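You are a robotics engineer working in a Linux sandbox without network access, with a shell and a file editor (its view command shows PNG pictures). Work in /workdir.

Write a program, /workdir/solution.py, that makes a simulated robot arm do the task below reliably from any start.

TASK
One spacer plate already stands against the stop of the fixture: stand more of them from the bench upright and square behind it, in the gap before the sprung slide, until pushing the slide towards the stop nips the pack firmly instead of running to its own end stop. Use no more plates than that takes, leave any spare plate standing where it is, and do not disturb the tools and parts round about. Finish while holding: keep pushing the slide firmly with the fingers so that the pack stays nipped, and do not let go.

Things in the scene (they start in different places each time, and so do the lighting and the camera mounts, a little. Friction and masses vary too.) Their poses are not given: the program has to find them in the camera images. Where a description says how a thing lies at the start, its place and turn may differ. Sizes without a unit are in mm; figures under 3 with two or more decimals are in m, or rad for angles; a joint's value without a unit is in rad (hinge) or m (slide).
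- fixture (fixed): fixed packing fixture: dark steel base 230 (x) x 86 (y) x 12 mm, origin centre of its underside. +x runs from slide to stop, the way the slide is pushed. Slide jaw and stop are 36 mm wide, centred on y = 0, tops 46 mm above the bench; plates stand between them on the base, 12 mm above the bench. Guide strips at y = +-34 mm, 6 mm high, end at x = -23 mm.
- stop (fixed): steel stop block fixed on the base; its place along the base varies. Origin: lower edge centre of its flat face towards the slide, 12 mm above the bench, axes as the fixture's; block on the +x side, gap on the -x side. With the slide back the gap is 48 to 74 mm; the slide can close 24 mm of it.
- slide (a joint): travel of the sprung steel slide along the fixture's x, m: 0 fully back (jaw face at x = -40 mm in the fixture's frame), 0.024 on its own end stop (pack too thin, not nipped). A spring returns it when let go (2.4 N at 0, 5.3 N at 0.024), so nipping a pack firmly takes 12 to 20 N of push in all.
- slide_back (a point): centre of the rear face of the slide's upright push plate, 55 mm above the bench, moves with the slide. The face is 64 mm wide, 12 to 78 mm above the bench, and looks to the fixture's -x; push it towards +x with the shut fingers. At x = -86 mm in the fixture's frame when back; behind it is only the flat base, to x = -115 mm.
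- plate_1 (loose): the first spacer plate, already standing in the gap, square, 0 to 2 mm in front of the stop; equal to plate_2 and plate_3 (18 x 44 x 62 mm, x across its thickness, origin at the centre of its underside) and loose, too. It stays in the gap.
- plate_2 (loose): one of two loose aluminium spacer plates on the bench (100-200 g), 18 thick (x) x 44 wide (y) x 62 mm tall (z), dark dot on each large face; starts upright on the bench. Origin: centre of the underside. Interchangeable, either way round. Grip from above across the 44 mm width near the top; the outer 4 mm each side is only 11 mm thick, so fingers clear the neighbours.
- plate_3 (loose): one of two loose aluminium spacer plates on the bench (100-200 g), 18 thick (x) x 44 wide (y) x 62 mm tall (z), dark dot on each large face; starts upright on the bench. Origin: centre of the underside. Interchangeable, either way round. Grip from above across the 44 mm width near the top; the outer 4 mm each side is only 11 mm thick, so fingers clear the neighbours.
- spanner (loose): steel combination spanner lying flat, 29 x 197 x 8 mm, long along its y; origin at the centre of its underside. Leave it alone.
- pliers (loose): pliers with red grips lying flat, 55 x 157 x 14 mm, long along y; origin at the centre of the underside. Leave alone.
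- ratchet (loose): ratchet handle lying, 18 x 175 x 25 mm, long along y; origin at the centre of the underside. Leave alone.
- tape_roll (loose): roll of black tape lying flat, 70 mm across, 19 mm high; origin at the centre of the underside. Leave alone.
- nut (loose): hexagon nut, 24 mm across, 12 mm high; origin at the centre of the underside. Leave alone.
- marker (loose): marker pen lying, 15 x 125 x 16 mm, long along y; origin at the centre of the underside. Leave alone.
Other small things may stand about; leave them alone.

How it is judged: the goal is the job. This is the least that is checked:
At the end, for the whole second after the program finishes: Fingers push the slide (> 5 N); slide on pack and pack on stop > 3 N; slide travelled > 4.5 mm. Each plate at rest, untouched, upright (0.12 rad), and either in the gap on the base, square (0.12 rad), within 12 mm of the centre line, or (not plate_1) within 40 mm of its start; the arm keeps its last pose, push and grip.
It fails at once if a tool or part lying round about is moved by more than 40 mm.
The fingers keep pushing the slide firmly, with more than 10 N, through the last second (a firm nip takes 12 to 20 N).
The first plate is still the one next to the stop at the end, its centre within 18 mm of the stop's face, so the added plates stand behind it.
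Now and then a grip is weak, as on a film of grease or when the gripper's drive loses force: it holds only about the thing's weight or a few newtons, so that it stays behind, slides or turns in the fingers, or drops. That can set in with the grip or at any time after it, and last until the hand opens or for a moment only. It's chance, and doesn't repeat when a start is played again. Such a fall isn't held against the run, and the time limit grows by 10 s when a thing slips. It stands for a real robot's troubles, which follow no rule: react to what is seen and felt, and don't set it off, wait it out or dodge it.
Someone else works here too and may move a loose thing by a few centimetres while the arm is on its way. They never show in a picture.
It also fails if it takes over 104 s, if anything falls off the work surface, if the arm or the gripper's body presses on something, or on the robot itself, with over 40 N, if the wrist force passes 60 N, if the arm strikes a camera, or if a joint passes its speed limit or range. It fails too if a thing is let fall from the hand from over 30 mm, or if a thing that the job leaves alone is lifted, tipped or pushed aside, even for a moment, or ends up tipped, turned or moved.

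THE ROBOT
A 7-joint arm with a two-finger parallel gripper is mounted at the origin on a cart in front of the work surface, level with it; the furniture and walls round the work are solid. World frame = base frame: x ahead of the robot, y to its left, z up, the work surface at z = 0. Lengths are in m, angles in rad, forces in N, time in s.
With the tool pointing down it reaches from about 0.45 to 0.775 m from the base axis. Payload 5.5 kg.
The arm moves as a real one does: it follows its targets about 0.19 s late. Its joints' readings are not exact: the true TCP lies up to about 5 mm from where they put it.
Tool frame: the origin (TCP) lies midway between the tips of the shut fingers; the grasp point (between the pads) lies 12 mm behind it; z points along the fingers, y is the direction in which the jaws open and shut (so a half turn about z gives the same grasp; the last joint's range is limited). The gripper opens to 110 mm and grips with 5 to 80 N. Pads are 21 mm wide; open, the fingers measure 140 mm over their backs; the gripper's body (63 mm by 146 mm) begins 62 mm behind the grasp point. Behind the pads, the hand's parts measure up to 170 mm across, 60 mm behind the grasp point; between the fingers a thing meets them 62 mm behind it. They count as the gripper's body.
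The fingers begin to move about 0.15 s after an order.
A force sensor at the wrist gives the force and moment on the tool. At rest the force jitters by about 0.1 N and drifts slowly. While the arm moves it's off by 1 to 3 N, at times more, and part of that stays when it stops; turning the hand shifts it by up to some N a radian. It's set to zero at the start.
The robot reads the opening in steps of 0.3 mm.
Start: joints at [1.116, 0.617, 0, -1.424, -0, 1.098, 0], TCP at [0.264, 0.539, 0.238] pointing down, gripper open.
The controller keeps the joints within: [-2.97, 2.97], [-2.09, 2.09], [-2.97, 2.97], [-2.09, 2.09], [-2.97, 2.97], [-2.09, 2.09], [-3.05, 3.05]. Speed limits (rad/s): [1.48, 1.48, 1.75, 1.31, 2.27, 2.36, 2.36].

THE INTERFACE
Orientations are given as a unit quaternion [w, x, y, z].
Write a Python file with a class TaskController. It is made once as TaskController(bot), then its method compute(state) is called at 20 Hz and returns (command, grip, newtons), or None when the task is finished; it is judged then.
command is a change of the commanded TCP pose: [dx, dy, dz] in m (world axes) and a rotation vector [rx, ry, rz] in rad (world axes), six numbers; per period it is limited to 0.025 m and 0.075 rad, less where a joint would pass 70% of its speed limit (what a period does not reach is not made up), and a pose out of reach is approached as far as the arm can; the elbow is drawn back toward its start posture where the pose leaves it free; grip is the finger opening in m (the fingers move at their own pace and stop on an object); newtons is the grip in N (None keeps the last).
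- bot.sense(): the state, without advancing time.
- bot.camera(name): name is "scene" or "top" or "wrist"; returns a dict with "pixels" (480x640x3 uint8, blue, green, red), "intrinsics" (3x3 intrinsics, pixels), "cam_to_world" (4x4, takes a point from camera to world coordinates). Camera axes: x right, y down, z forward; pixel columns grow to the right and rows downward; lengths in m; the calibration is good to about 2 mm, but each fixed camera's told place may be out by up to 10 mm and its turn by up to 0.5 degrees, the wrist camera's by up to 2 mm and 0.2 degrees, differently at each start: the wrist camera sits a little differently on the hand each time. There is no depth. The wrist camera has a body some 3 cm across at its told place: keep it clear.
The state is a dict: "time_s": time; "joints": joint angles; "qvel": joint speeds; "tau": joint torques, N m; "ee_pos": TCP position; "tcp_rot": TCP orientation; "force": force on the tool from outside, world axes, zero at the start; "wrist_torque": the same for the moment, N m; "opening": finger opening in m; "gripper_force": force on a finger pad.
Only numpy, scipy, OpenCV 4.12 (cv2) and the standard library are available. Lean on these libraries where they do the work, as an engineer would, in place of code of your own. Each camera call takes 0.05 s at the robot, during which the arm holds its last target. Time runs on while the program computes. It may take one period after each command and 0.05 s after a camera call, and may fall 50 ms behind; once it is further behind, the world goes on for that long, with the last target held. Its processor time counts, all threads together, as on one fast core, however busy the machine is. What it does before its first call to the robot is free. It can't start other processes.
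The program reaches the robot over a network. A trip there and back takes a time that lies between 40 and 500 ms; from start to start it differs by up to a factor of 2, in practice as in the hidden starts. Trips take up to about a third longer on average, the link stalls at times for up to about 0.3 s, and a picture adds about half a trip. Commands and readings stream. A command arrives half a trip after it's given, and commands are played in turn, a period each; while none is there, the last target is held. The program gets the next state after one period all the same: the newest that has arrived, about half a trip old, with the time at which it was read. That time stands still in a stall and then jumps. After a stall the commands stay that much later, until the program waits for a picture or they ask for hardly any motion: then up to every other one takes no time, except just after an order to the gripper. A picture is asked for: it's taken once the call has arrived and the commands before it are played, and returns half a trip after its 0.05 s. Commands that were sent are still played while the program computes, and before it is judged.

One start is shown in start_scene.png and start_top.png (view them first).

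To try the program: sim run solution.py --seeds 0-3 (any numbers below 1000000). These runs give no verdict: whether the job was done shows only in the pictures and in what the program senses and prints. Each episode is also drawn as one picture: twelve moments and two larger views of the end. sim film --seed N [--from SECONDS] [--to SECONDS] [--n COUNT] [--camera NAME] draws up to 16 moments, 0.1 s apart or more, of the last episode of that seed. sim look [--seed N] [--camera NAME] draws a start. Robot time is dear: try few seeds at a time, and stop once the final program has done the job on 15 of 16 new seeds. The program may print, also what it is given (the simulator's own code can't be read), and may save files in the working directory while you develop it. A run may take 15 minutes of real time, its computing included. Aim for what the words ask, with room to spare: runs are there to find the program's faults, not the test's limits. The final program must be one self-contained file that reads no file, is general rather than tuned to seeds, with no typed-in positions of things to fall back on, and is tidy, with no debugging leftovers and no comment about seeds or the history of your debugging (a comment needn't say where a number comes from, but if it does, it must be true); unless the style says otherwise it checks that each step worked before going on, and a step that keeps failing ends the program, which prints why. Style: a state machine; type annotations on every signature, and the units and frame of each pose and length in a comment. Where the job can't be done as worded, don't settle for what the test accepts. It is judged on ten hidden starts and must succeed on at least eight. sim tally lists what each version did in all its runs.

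View /workdir/start_scene.png

View /workdir/start_top.png

```bash
cd /workdir; ls -la; sim --help; sim run --help; sim look --help; sim film --help; nproc; python3 -V
```

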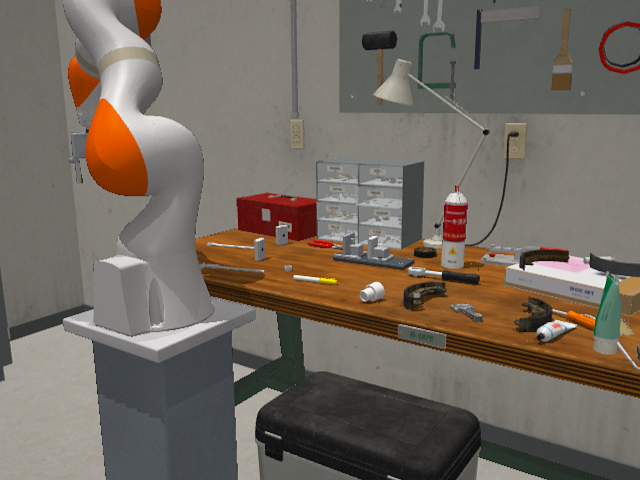

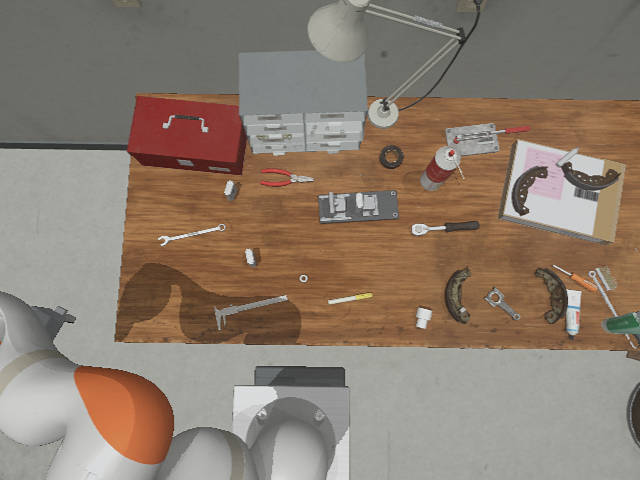

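```text
total 872
drwxr-xr-x  3 agent agent   4096 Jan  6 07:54 .
drwxr-xr-x 23 root  root    4096 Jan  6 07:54 ..
drwxr-xr-x  2 agent agent   4096 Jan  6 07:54 pics
-rw-r--r--  1 agent agent 447055 Jan  1  1970 start_scene.png
-rw-r--r--  1 agent agent 428646 Jan  1  1970 start_top.png
usage: sim [-h] {run,look,film,tally} ...

positional arguments:
  {run,look,film,tally}

options:
  -h, --help            show this help message and exit
usage: sim run [-h] [--seeds SEEDS] [--film] program

positional arguments:
  program

options:
  -h, --help     show this help message and exit
  --seeds SEEDS
  --film
usage: sim look [-h] [--seed SEED] [--camera CAMERA]

options:
  -h, --help       show this help message and exit
  --seed SEED
  --camera CAMERA
usage: sim film [-h] [--seed SEED] [--from START] [--to STOP] [--n N]
                [--camera CAMERA]

options:
  -h, --help       show this help message and exit
  --seed SEED
  --from START
  --to STOP
  --n N
  --camera CAMERA
4
Python 3.13.15
```

```bash
cd /workdir; for s in 0 1 2 3 4 5 6 7; do sim look --seed $s --camera top; done; sim look --seed 0 --camera wrist; sim look --seed 1; ls pics; sim tally
```

```text
picture: /workdir/pics/look_1.png
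picture: /workdir/pics/look_2.png
picture: /workdir/pics/look_3.png
picture: /workdir/pics/look_4.png
picture: /workdir/pics/look_5.png
picture: /workdir/pics/look_6.png
picture: /workdir/pics/look_7.png
picture: /workdir/pics/look_8.png
picture: /workdir/pics/look_9.png
picture: /workdir/pics/look_10.png
look_1.png
look_10.png
look_2.png
look_3.png
look_4.png
look_5.png
look_6.png
look_7.png
look_8.png
look_9.png
no runs yet
```

```bash
cd /workdir; python3 -c "
import cv2,numpy as np
I=[cv2.imread(f'pics/look_{i}.png') for i in range(1,9)]
print(I[0].shape)
I=[cv2.resize(i[60:380,100:580],None,fx=1.6,fy=1.6,interpolation=cv2.INTER_CUBIC) for i in I]
cv2.imwrite('m.png',np.vstack([np.hstack(I[k:k+2]) for k in range(0,8,2)]))
"
```

View /workdir/m.png

View /workdir/pics/look_9.png

```text
(480, 640, 3)
```

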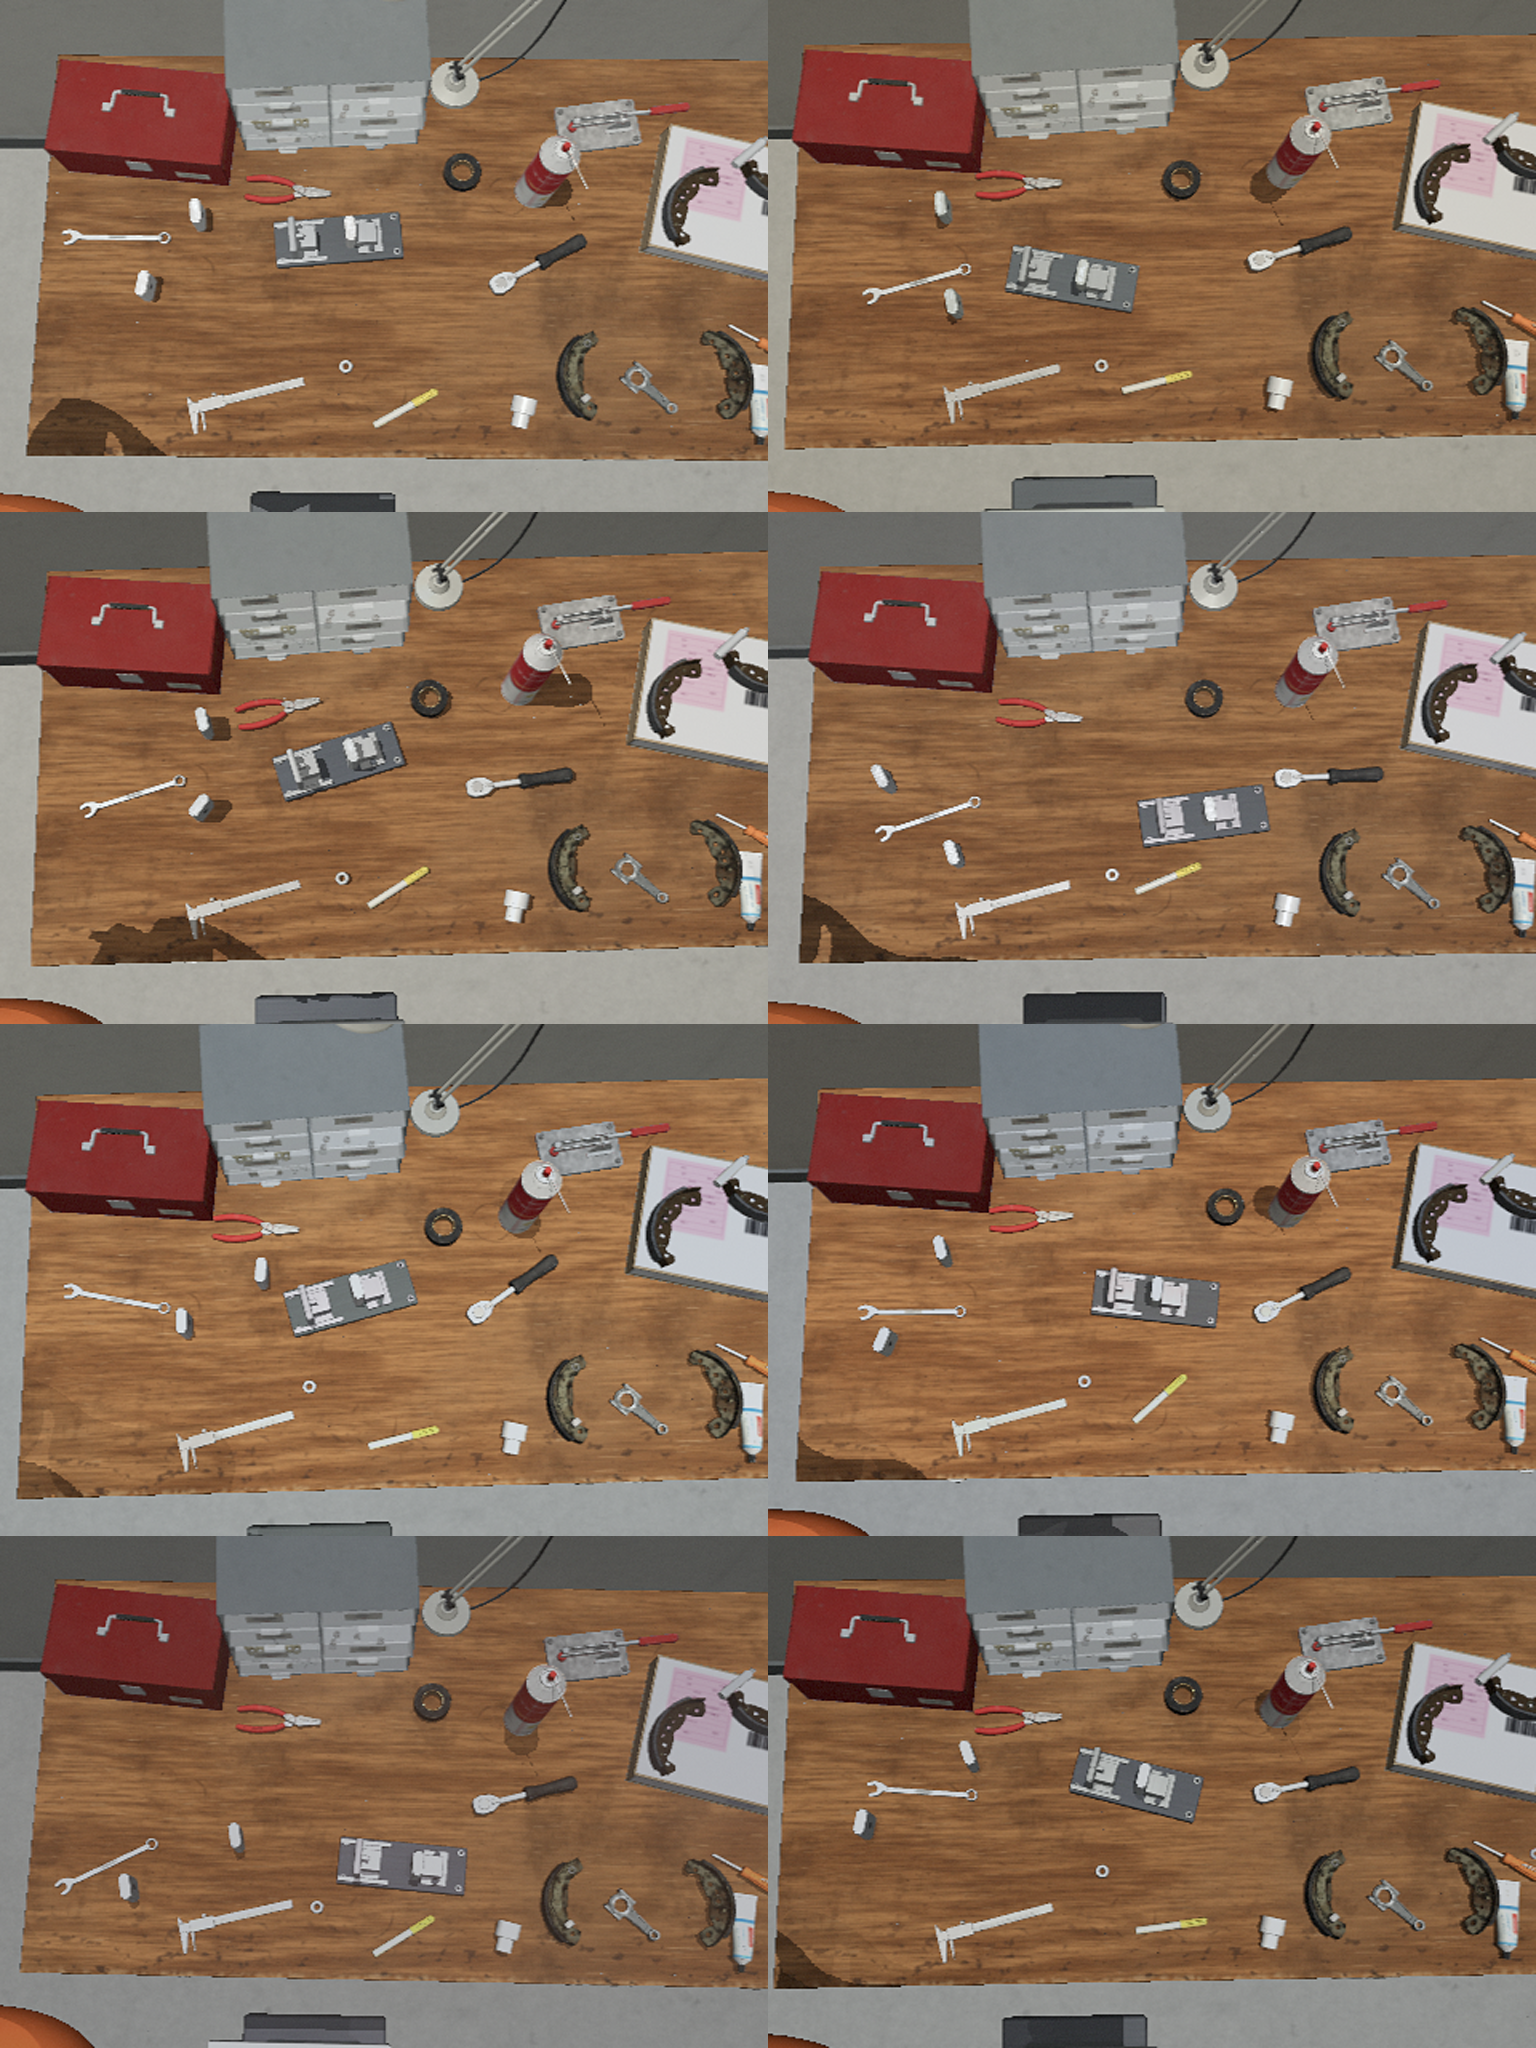

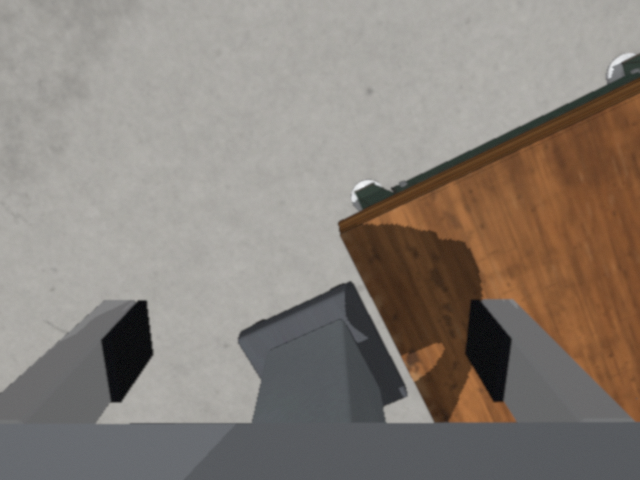

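```bash
cd /workdir; mkdir -p d; cat > probe0.py <<'E'
import numpy as np, cv2, pickle, time
np.set_printoptions(precision=4,suppress=True,linewidth=150)
class TaskController:
    def __init__(s,bot):
        s.bot=bot
        print(bot.sense())
        out={}
        for n in ('top','scene','wrist'):
            c=bot.camera(n); out[n]=c
            print(n,c.keys(),c['intrinsics'],c['cam_to_world'],bot.sense()['time_s'],sep='\n')
        out['state']=bot.sense()
        pickle.dump(out,open('d/p0.pkl','wb'))
    def compute(s,st):
        print(st); return None
E
sim run probe0.py --seeds 0
```

```text
seed 0: ran (2.7 s)
  peaks (forces smoothed over 0.04 s; joint_speed as a share of its limit): {'wrist_N': 0.03, 'joint_speed': 0.0}
  printed:
    {'time_s': 0.0, 'joints': array([ 1.116 ,  0.6173,  0.    , -1.4244,  0.    ,  1.0982,  0.    ]), 'qvel': array([-0.0032, -0.0015, -0.0023,  0.0001,  0.0013,  0.005 ,  0.0006]), 'tau': array([ -0.0046, -60.3692,  -0.4379,  24.7181,  -0.6172,   0.0106,   0.004 ]), 'ee_pos': array([0.2636, 0.5391, 0.2375]), 'tcp_rot': array([ 0.0007, -0.5295,  0.8483,  0.0005]), 'force': array([0., 0., 0.]), 'wrist_torque': array([-0.0026, -0.0017, -0.004 ]), 'gripper_force': 0.0, 'opening': 0.110448}
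    top
    dict_keys(['pixels', 'intrinsics', 'cam_to_world'])
    [[518.491    0.     316.8032]
     [  0.     518.491  241.53  ]
     [  0.       0.       1.    ]]
    [[-0.0003 -0.9822  0.188   0.2788]
     [-1.     -0.0001 -0.0019 -0.0537]
     [ 0.0019 -0.188  -0.9822  1.4693]
     [ 0.      0.      0.      1.    ]]
    0.3167
    scene
    dict_keys(['pixels', 'intrinsics', 'cam_to_world'])
    [[620.1582   0.     313.3481]
     [  0.     620.1582 239.8685]
     [  0.       0.       1.    ]]
    [[ 0.5768 -0.2087  0.7898 -0.8811]
     [-0.8162 -0.1062  0.568  -1.103 ]
     [-0.0346 -0.9722 -0.2316  0.4772]
     [ 0.      0.      0.      1.    ]]
    0.8083
    wrist
    dict_keys(['pixels', 'intrinsics', 'cam_to_world'])
    [[438.6439   0.     321.1807]
     [  0.     438.6439 235.4261]
     [  0.       0.       1.    ]]
    [[ 0.8986 -0.4208 -0.1246  0.3001]
     [-0.4388 -0.8619 -0.2539  0.6019]
     [-0.0005  0.2828 -0.9592  0.3751]
     [ 0.      0.      0.      1.    ]]
    1.2667
    {'time_s': 1.2667, 'joints': array([ 1.116 ,  0.6173, -0.    , -1.4244,  0.    ,  1.0984,  0.    ]), 'qvel': array([ 0.003 ,  0.0017,  0.0003,  0.0003, -0.0005,  0.0005,  0.0004]), 'tau': array([  0.0058, -60.3693,  -0.4414,  24.7188,  -0.623 ,   0.0108,  -0.0024]), 'ee_pos': array([0.2636, 0.539 , 0.2375]), 'tcp_rot': array([ 0.0007, -0.5295,  0.8483,  0.0004]), 'force': array([ 0.0785,  0.0239, -0.0701]), 'wrist_torque': array([-0.0034, -0.0016,  0.0028]), 'gripper_force': 0.0, 'opening': 0.110448}
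1 run
```

```bash
cd /workdir; cat > probe1.py <<'E'
import numpy as np, cv2, pickle
from scipy.spatial.transform import Rotation as Ro
np.set_printoptions(precision=4,suppress=True,linewidth=150)
def down(yaw):
    c,s=np.cos(yaw),np.sin(yaw); return np.array([[c,s,0],[s,-c,0],[0,0,-1.]])
def rot(st): return Ro.from_quat(np.roll(st['tcp_rot'],-1)).as_matrix()
def bp(c,uv,z):
    T=c['cam_to_world']; d=T[:3,:3]@np.linalg.solve(c['intrinsics'],[*uv,1]); return T[:3,3]+d*(z-T[2,3])/d[2]
class TaskController:
    def __init__(s,bot):
        s.bot=bot; s.st=bot.sense(); s.p=s.st['ee_pos'].copy(); s.R=rot(s.st); s.g=0.11; s.f=30; s.gen=s.run(); s.log=[]; s.shots=[]
    def compute(s,st):
        s.st=st; s.log.append((st,s.p.copy()))
        try: c=next(s.gen)
        except StopIteration:
            pickle.dump((s.log,s.shots),open('d/p1.pkl','wb')); return None
        return c,s.g,s.f
    def wait(s,t):
        for _ in range(int(t*20)): yield np.zeros(6)
    def move(s,p,R,v=0.25):
        d=np.array(p)-s.p; w=Ro.from_matrix(R@s.R.T).as_rotvec()
        n=int(max(np.linalg.norm(d)/v*1.57,np.linalg.norm(w)/0.9*1.57,0.4)*20)+1
        for k in np.diff((1-np.cos(np.linspace(0,np.pi,n+1)))/2):
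            s.p=s.p+d*k; yield np.r_[d,w]*k
        s.R=R
    def shot(s,name='wrist'):
        yield from s.wait(0.7)
        c=s.bot.camera(name); c['state']=s.bot.sense(); s.shots.append(c)
        print(len(s.shots)-1,c['state']['time_s'],s.p,c['state']['ee_pos']-s.p,c['state']['joints'],c['state']['force'],c['state']['opening'])
    def run(s):
        c=s.bot.camera('top')
        F=bp(c,(311,210),0.012); A=bp(c,(222,191),0.062); B=bp(c,(190,237),0.062); print(F,A,B)
        R=down(-np.pi/2)
        yield from s.move([0.58,0.27,0.26],R); yield from s.shot()
        for z in (0.16,0.10):
            yield from s.move([B[0],B[1],z],R); yield from s.shot()
        yield from s.move([F[0],F[1],0.2],R); yield from s.shot()
        yield from s.move([F[0],F[1],0.14],R); yield from s.shot()
        yield from s.move([F[0],F[1],0.10],R); yield from s.shot(); yield from s.shot('scene')
        yield from s.move([F[0],F[1]-0.06,0.11],R); yield from s.shot()
        yield from s.move([F[0]+0.05,F[1]+0.03,0.12],down(-np.pi/2-1.2)); yield from s.shot()
        s.g=0
        yield from s.move([F[0],F[1]+0.11,0.11],R); yield from s.shot();yield from s.shot('scene')
E
sim run probe1.py --seeds 0; python3 -c "
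import pickle,cv2,numpy as np
l,s=pickle.load(open('d/p1.pkl','rb'))
I=[c['pixels'] for c in s]+[s[0]['pixels']*0]
cv2.imwrite('m.png',np.vstack([np.hstack(I[k:k+3]) for k in range(0,12,3)]))
"
```

View /workdir/m.png

```text
seed 0: ran (26.7 s)
  peaks (forces smoothed over 0.04 s; joint_speed as a share of its limit): {'wrist_N': 1.92, 'joint_speed': 0.39}
  printed:
    [ 0.6508 -0.0398  0.012 ] [0.693  0.2103 0.062 ] [0.561  0.2943 0.062 ]
    0 4.175 [0.58 0.27 0.26] [-0. -0. -0.] [ 0.4294  0.6851  0.0105 -1.2481 -0.0073  1.2085 -1.1306] [-1.1046  0.2081 -0.2639] 0.110136
    1 6.0333 [0.561  0.2943 0.16  ] [ 0.  0. -0.] [ 0.4785  0.7818  0.0076 -1.3552 -0.0065  1.0046 -1.0835] [-0.7362 -0.0369 -0.1412] 0.110136
    2 7.6417 [0.561  0.2943 0.1   ] [ 0. -0.  0.] [ 0.4804  0.8663  0.0046 -1.3748 -0.0046  0.9004 -1.0847] [-0.6243  0.1906 -0.0899] 0.110136
    3 11.1583 [ 0.6508 -0.0398  0.2   ] [ 0.     -0.0001  0.    ] [-0.0573  0.7731 -0.0066 -1.2564  0.005   1.1121 -1.635 ] [-0.9604  0.2833 -0.022 ] 0.110136
    4 12.7667 [ 0.6508 -0.0398  0.14  ] [ 0. -0.  0.] [-0.0588  0.8464 -0.004  -1.2913  0.0035  1.0038 -1.6341] [-0.9211  0.327   0.1072] 0.110136
    5 14.3917 [ 0.6508 -0.0398  0.1   ] [-0.  0. -0.] [-0.0597  0.9023 -0.0024 -1.3021  0.0023  0.9372 -1.6334] [-1.0525  0.3839  0.1346] 0.110136
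    6 15.5667 [ 0.6508 -0.0398  0.1   ] [-0. -0. -0.] [-0.0601  0.9023 -0.0019 -1.3021  0.0018  0.9372 -1.6331] [-1.0117  0.2905  0.1451] 0.110136
    7 17.1917 [ 0.6508 -0.0998  0.11  ] [-0.  0. -0.] [-0.1516  0.9008 -0.001  -1.2744  0.0009  0.9664 -1.7236] [-0.8379  0.1836 -0.1951] 0.110136
    8 20.4667 [ 0.7008 -0.0098  0.12  ] [-0. -0. -0.] [ 0.0538  0.9845 -0.1347 -1.0857  0.1272  1.0791 -0.4522] [ 0.8223 -0.538  -0.0191] 0.110136
    9 23.9 [0.6508 0.0702 0.11  ] [-0. -0. -0.] [ 0.0525  0.895   0.0936 -1.29   -0.0892  0.9606 -1.4085] [-0.8774  0.2085 -0.0843] 0.000312
    10 25.2667 [0.6508 0.0702 0.11  ] [ 0. -0. -0.] [ 0.0657  0.8942  0.071  -1.29   -0.0677  0.9597 -1.4217] [-0.8372  0.0034 -0.081 ] 0.000312
seed 0 drawn, picture: /workdir/pics/film_2_0.png
1 run
```

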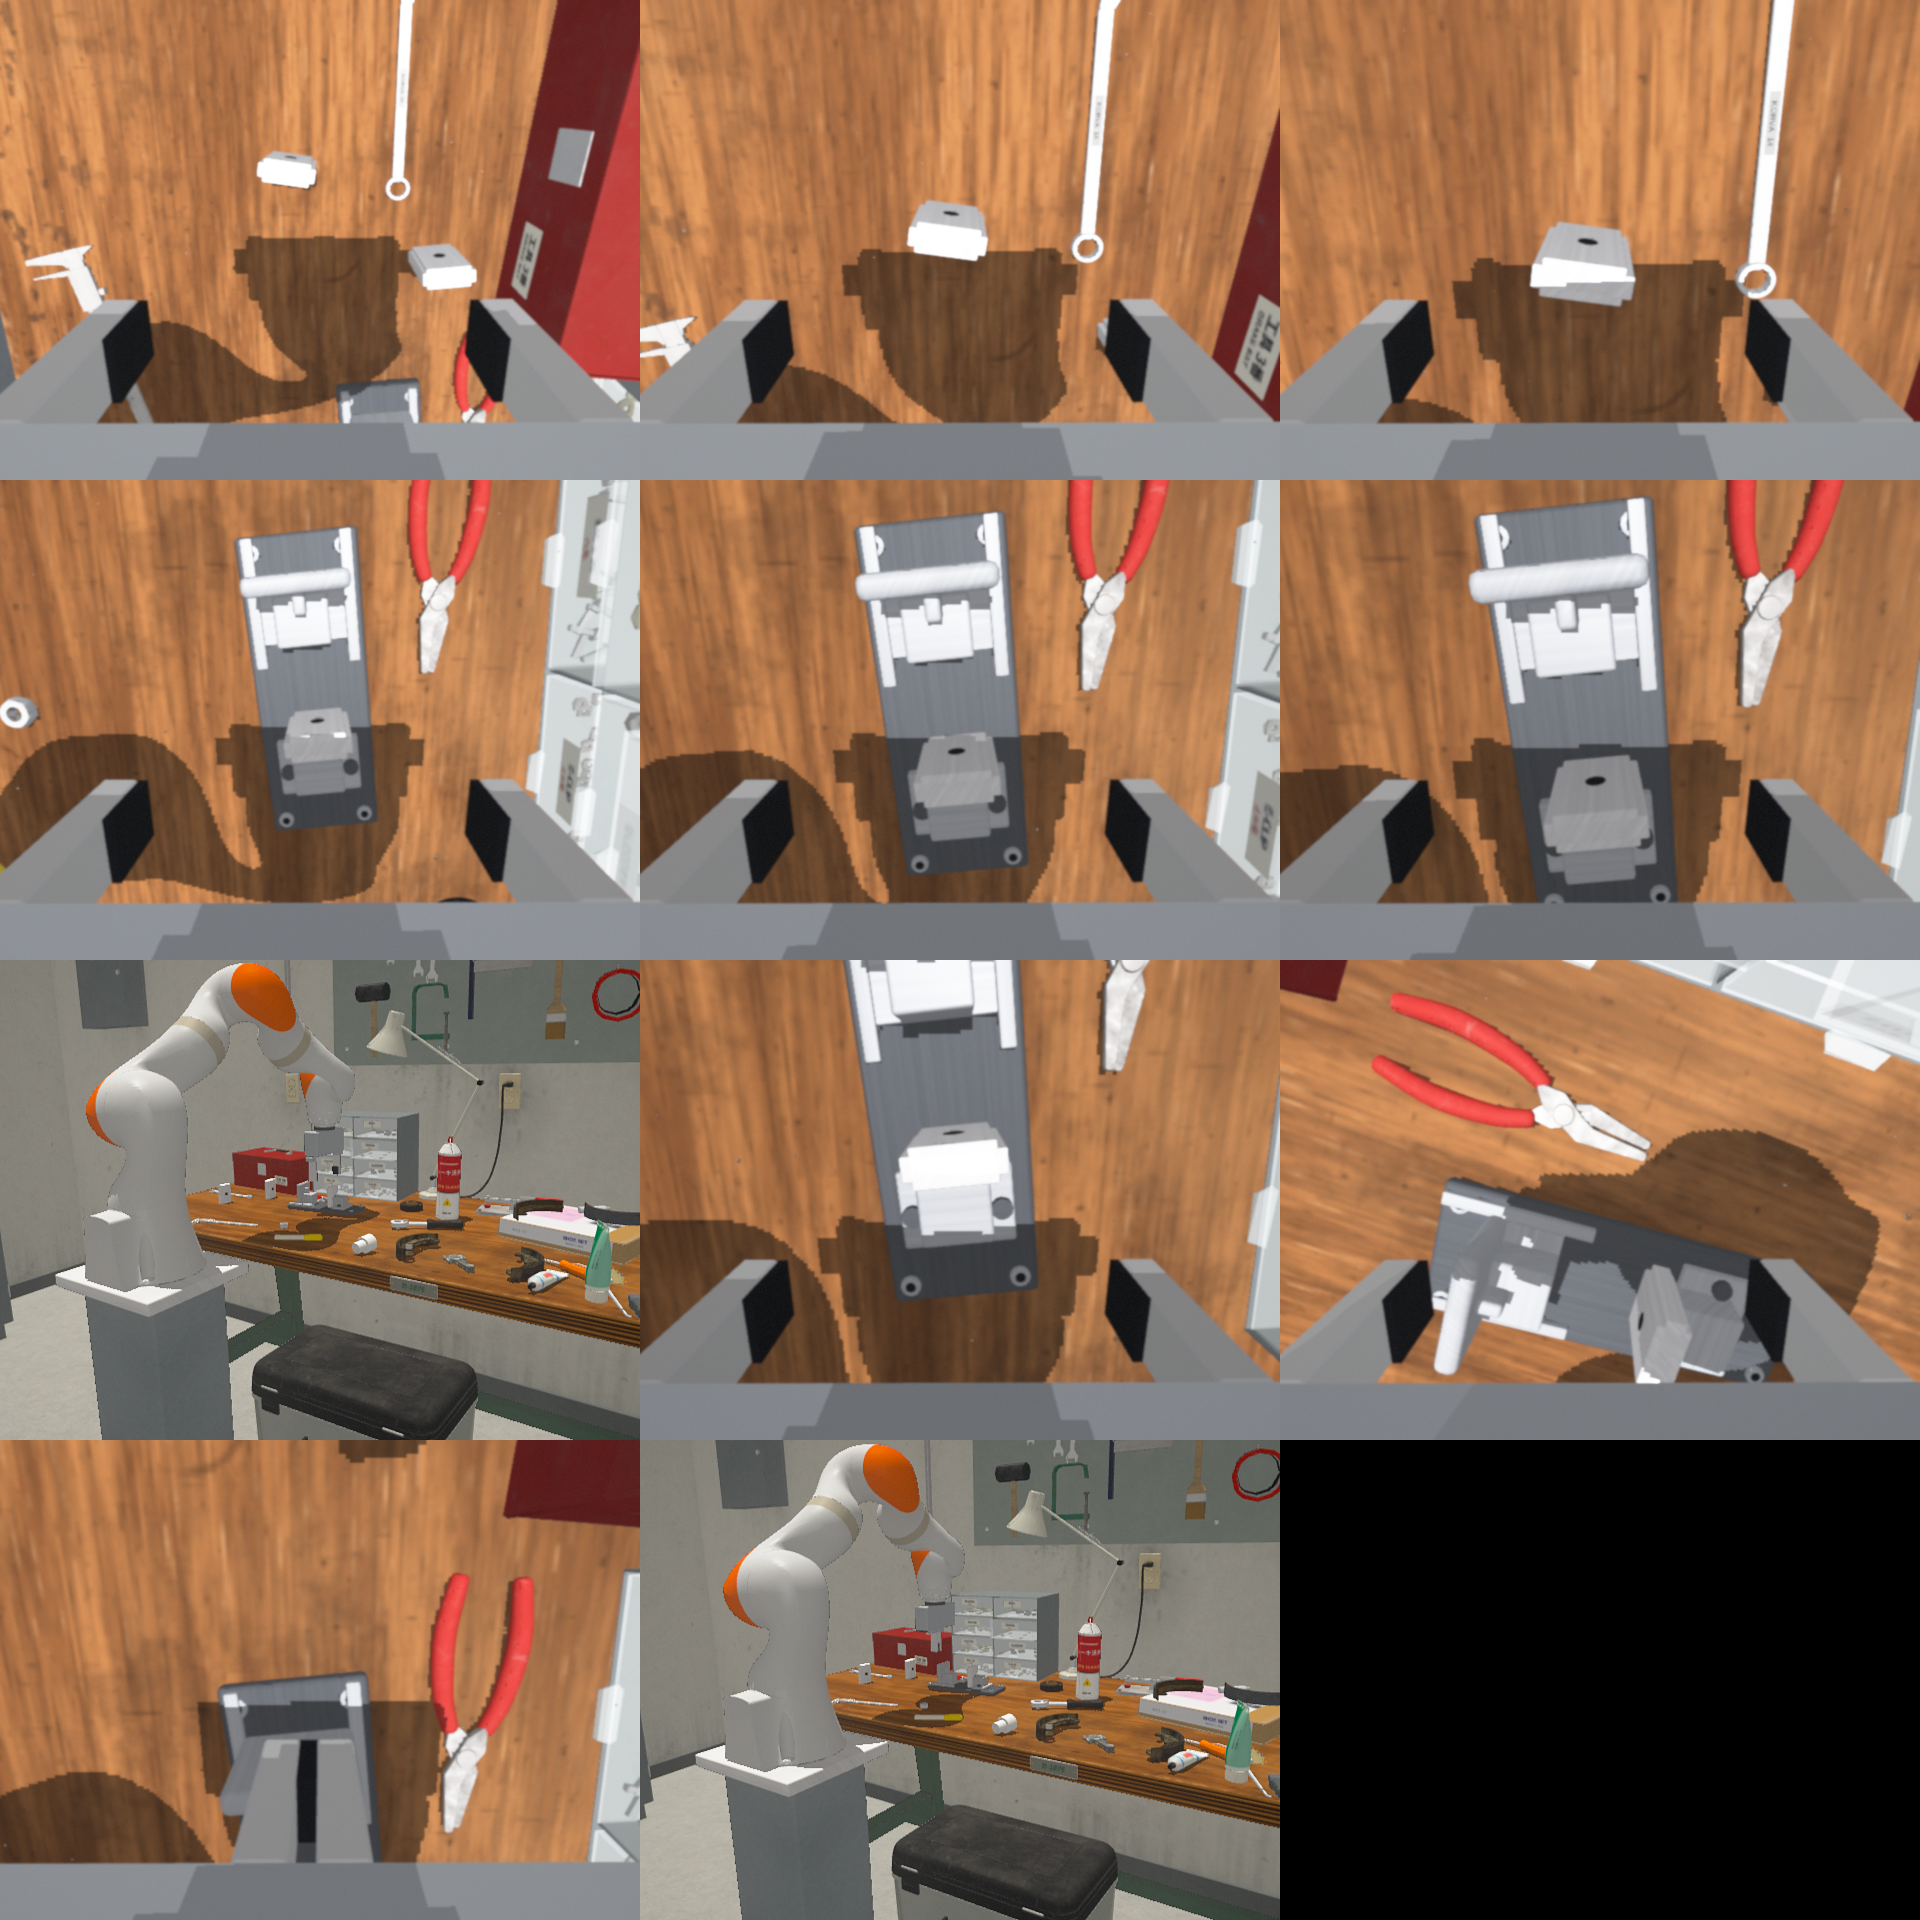

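```bash
cd /workdir; python3 -c "
import pickle,cv2,numpy as np
l,s=pickle.load(open('d/p1.pkl','rb'))
def z(i,x,y,w=240,h=240): return cv2.resize(s[i]['pixels'][y:y+h,x:x+w],(800,800),interpolation=cv2.INTER_CUBIC)
cv2.imwrite('m.png',np.vstack([np.hstack([z(5,170,0),z(5,200,200)]),np.hstack([z(2,240,200,130,130),z(8,140,160,320,320)]),np.hstack([z(6,280,200,100,100),z(9,190,200,240,240)])]))
print(s[3]['intrinsics'])
from scipy.spatial.transform import Rotation as Ro
for c in s:
  st=c['state'];T=np.eye(4);T[:3,:3]=Ro.from_quat(np.roll(st['tcp_rot'],-1)).as_matrix();T[:3,3]=st['ee_pos']
  print(np.round((np.linalg.inv(T)@c['cam_to_world'])[:3].ravel(),4))
"
```

View /workdir/m.png

```text
[[438.64389151   0.         321.18065938]
 [  0.         438.64389151 235.42612855]
 [  0.           0.           1.        ]]
[-5.000e-04  9.587e-01  2.843e-01 -7.280e-02 -1.000e+00 -6.000e-04
  3.000e-04 -5.200e-03  5.000e-04 -2.843e-01  9.587e-01 -1.375e-01]
[-5.000e-04  9.587e-01  2.844e-01 -7.280e-02 -1.000e+00 -6.000e-04
  4.000e-04 -5.200e-03  5.000e-04 -2.844e-01  9.587e-01 -1.375e-01]
[-5.000e-04  9.587e-01  2.844e-01 -7.280e-02 -1.000e+00 -6.000e-04
  4.000e-04 -5.200e-03  6.000e-04 -2.844e-01  9.587e-01 -1.375e-01]
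[-5.000e-04  9.587e-01  2.843e-01 -7.280e-02 -1.000e+00 -7.000e-04
  4.000e-04 -5.200e-03  5.000e-04 -2.843e-01  9.587e-01 -1.375e-01]
[-5.000e-04  9.587e-01  2.844e-01 -7.280e-02 -1.000e+00 -7.000e-04
  4.000e-04 -5.200e-03  6.000e-04 -2.844e-01  9.587e-01 -1.375e-01]
[-4.000e-04  9.587e-01  2.844e-01 -7.280e-02 -1.000e+00 -5.000e-04
  3.000e-04 -5.200e-03  5.000e-04 -2.844e-01  9.587e-01 -1.375e-01]
[ 0.8162  0.1062 -0.568   1.0632 -0.5768  0.2087 -0.7898  1.5318  0.0347
  0.9722  0.2316 -0.3771]
[-5.000e-04  9.587e-01  2.844e-01 -7.280e-02 -1.000e+00 -6.000e-04
  3.000e-04 -5.200e-03  5.000e-04 -2.844e-01  9.587e-01 -1.375e-01]
[-4.000e-04  9.587e-01  2.843e-01 -7.280e-02 -1.000e+00 -6.000e-04
  3.000e-04 -5.200e-03  5.000e-04 -2.843e-01  9.587e-01 -1.375e-01]
[-5.000e-04  9.587e-01  2.843e-01 -7.280e-02 -1.000e+00 -6.000e-04
  3.000e-04 -5.200e-03  5.000e-04 -2.843e-01  9.587e-01 -1.375e-01]
[ 0.8162  0.1061 -0.568   1.1732 -0.5767  0.2087 -0.7898  1.5319  0.0347
  0.9722  0.2316 -0.3671]
```

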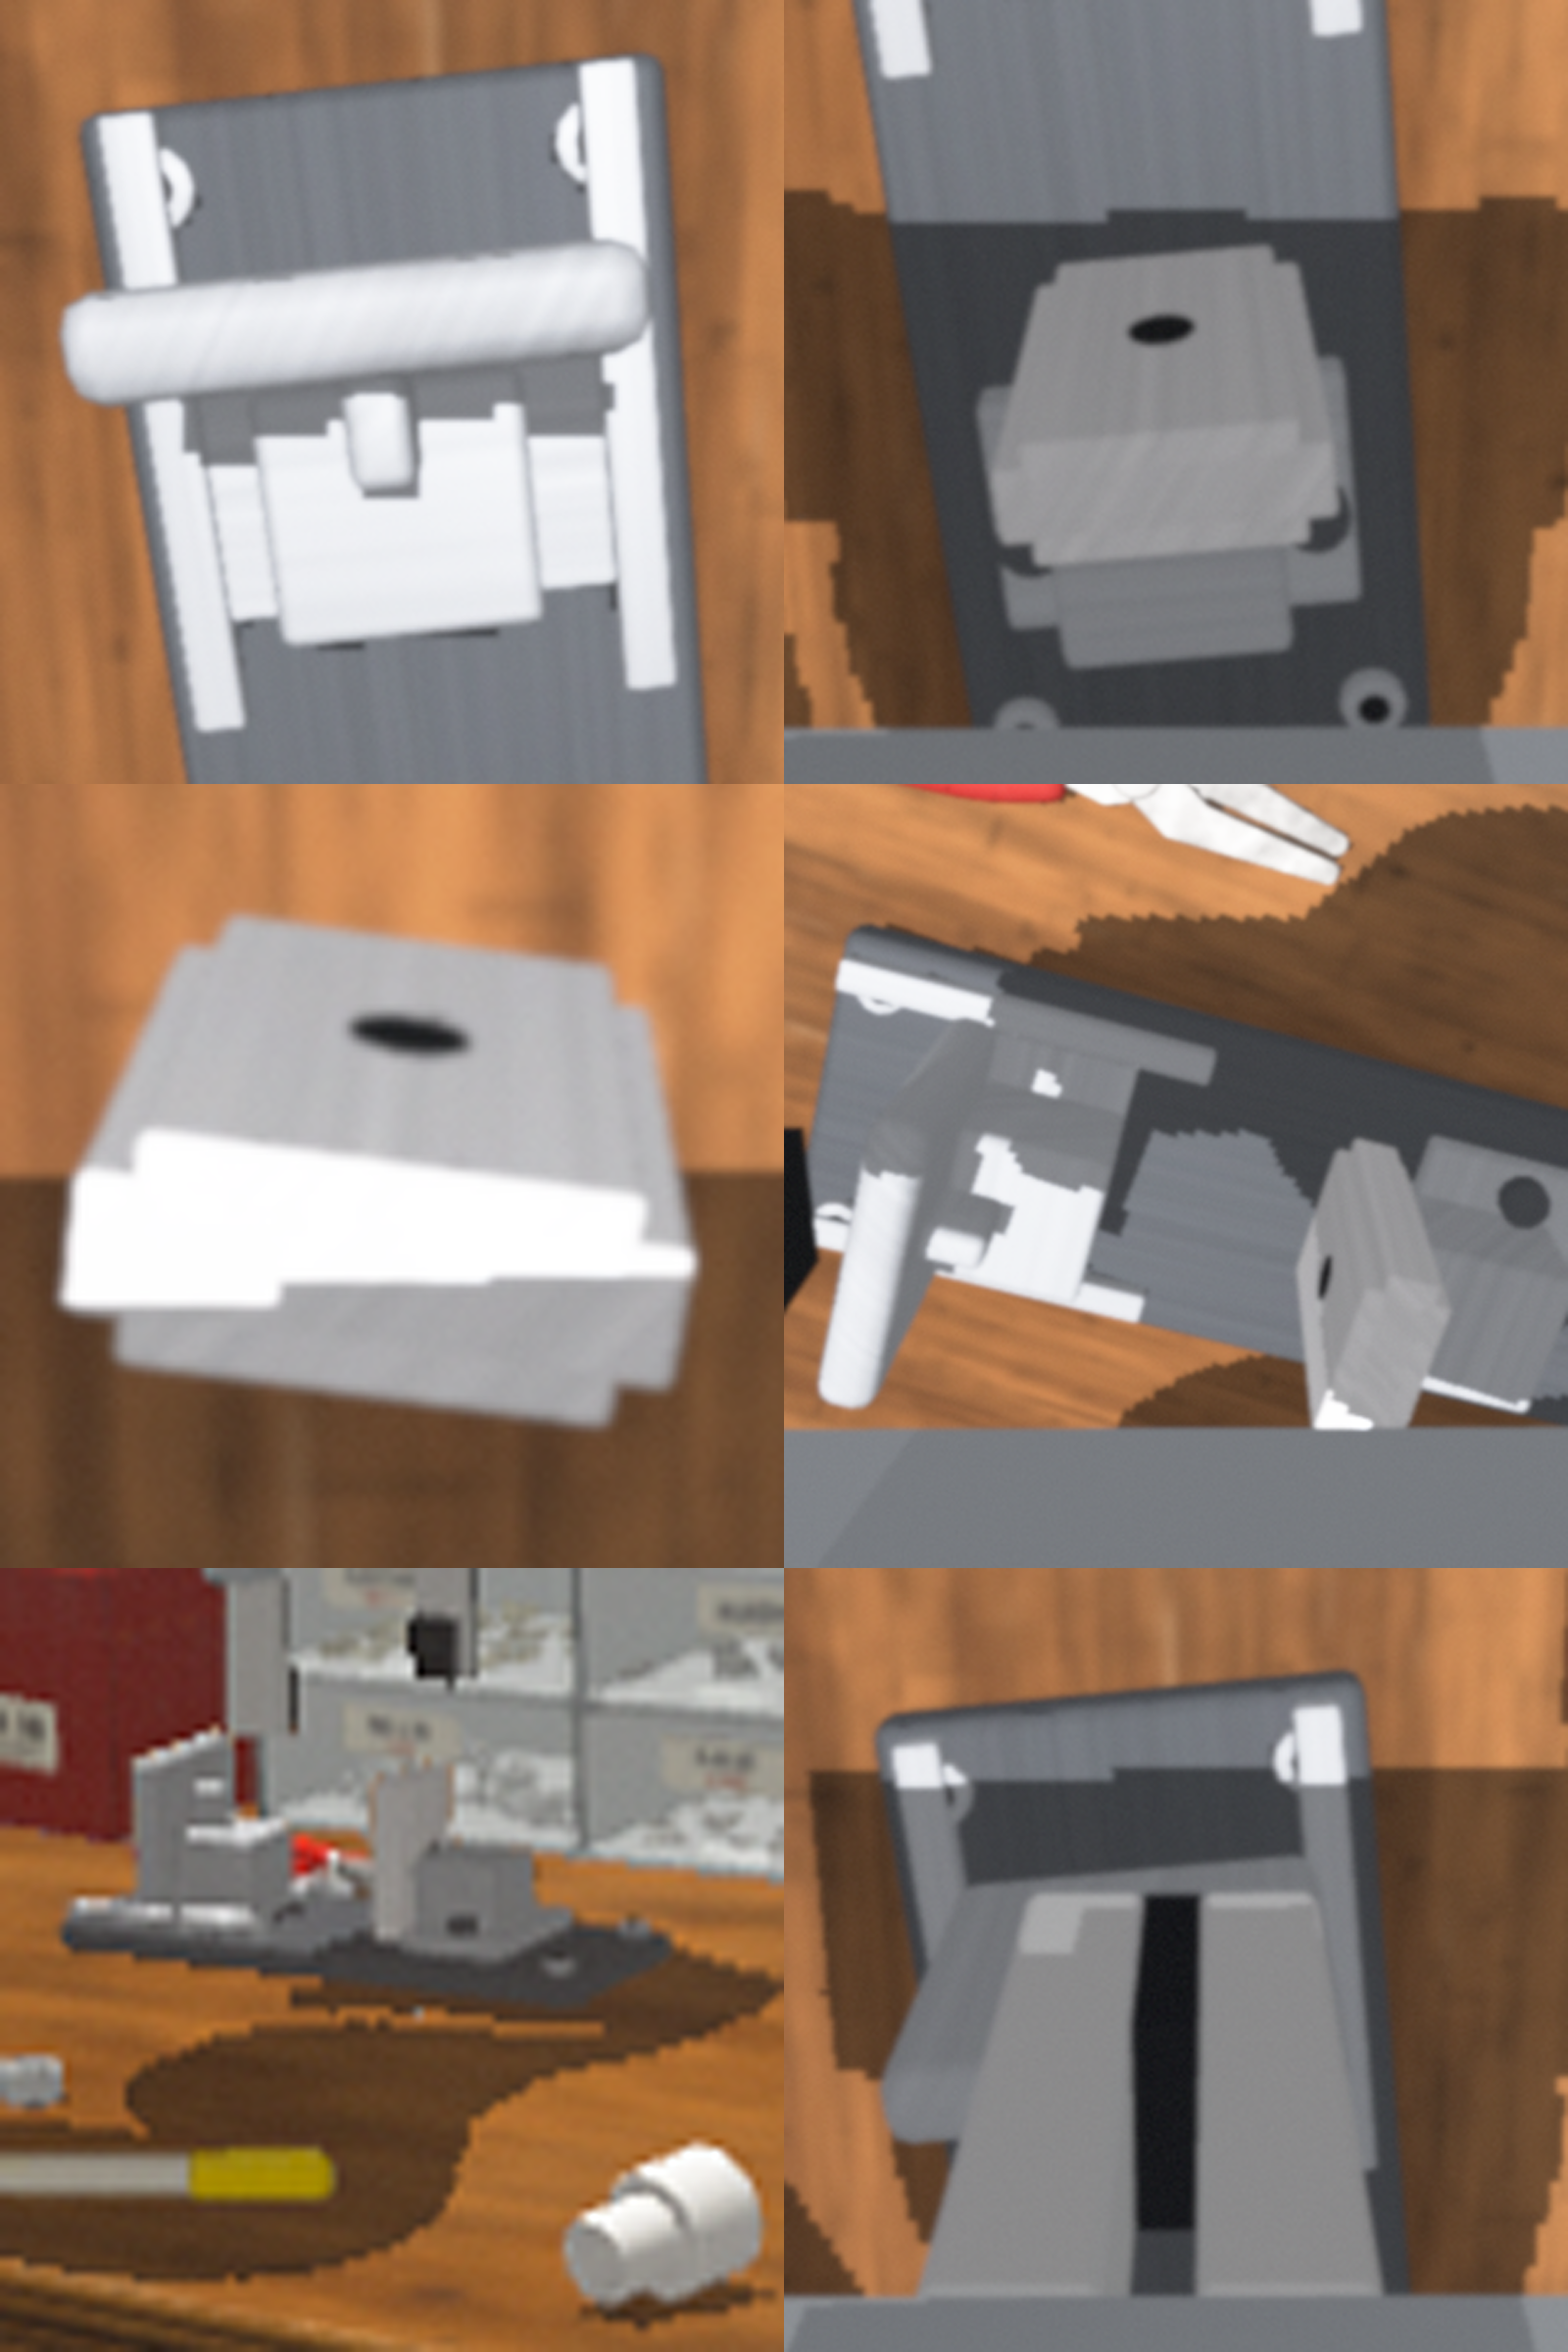

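```bash
cd /workdir; cat > probe2.py <<'E'
import numpy as np, pickle, hashlib
class TaskController:
    def __init__(s,bot):
        c=bot.camera('top'); h=hashlib.md5(c['cam_to_world'].tobytes()).hexdigest()[:6]
        pickle.dump(c,open(f'd/top_{h}.pkl','wb')); print(h,bot.sense()['time_s'])
    def compute(s,st): return None
E
sim run probe2.py --seeds 0-11 | grep -v peaks | paste - - - ; ls d
```

```text
seed 0: ran (1.77 s)	  printed:	    30fedc 0.3167
seed 1: ran (1.71 s)	  printed:	    47ffcb 0.2917
seed 2: ran (1.77 s)	  printed:	    ccb8fa 0.3333
seed 3: ran (1.71 s)	  printed:	    b777cd 0.2917
seed 4: ran (1.79 s)	  printed:	    171bf0 0.3583
seed 5: ran (1.82 s)	  printed:	    8f07d4 0.4333
seed 6: ran (1.71 s)	  printed:	    4fd04a 0.2917
seed 7: ran (1.75 s)	  printed:	    d7bad5 0.3167
seed 8: ran (1.71 s)	  printed:	    2abd29 0.3083
seed 9: ran (1.68 s)	  printed:	    a48d4a 0.2583
seed 10: ran (1.79 s)	  printed:	    a4605f 0.3583
seed 11: ran (1.7 s)	  printed:	    24a81e 0.2917
12 run		
p0.pkl
p1.pkl
top_171bf0.pkl
top_24a81e.pkl
top_2abd29.pkl
top_30fedc.pkl
top_47ffcb.pkl
top_4fd04a.pkl
top_8f07d4.pkl
top_a4605f.pkl
top_a48d4a.pkl
top_b777cd.pkl
top_ccb8fa.pkl
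top_d7bad5.pkl
```

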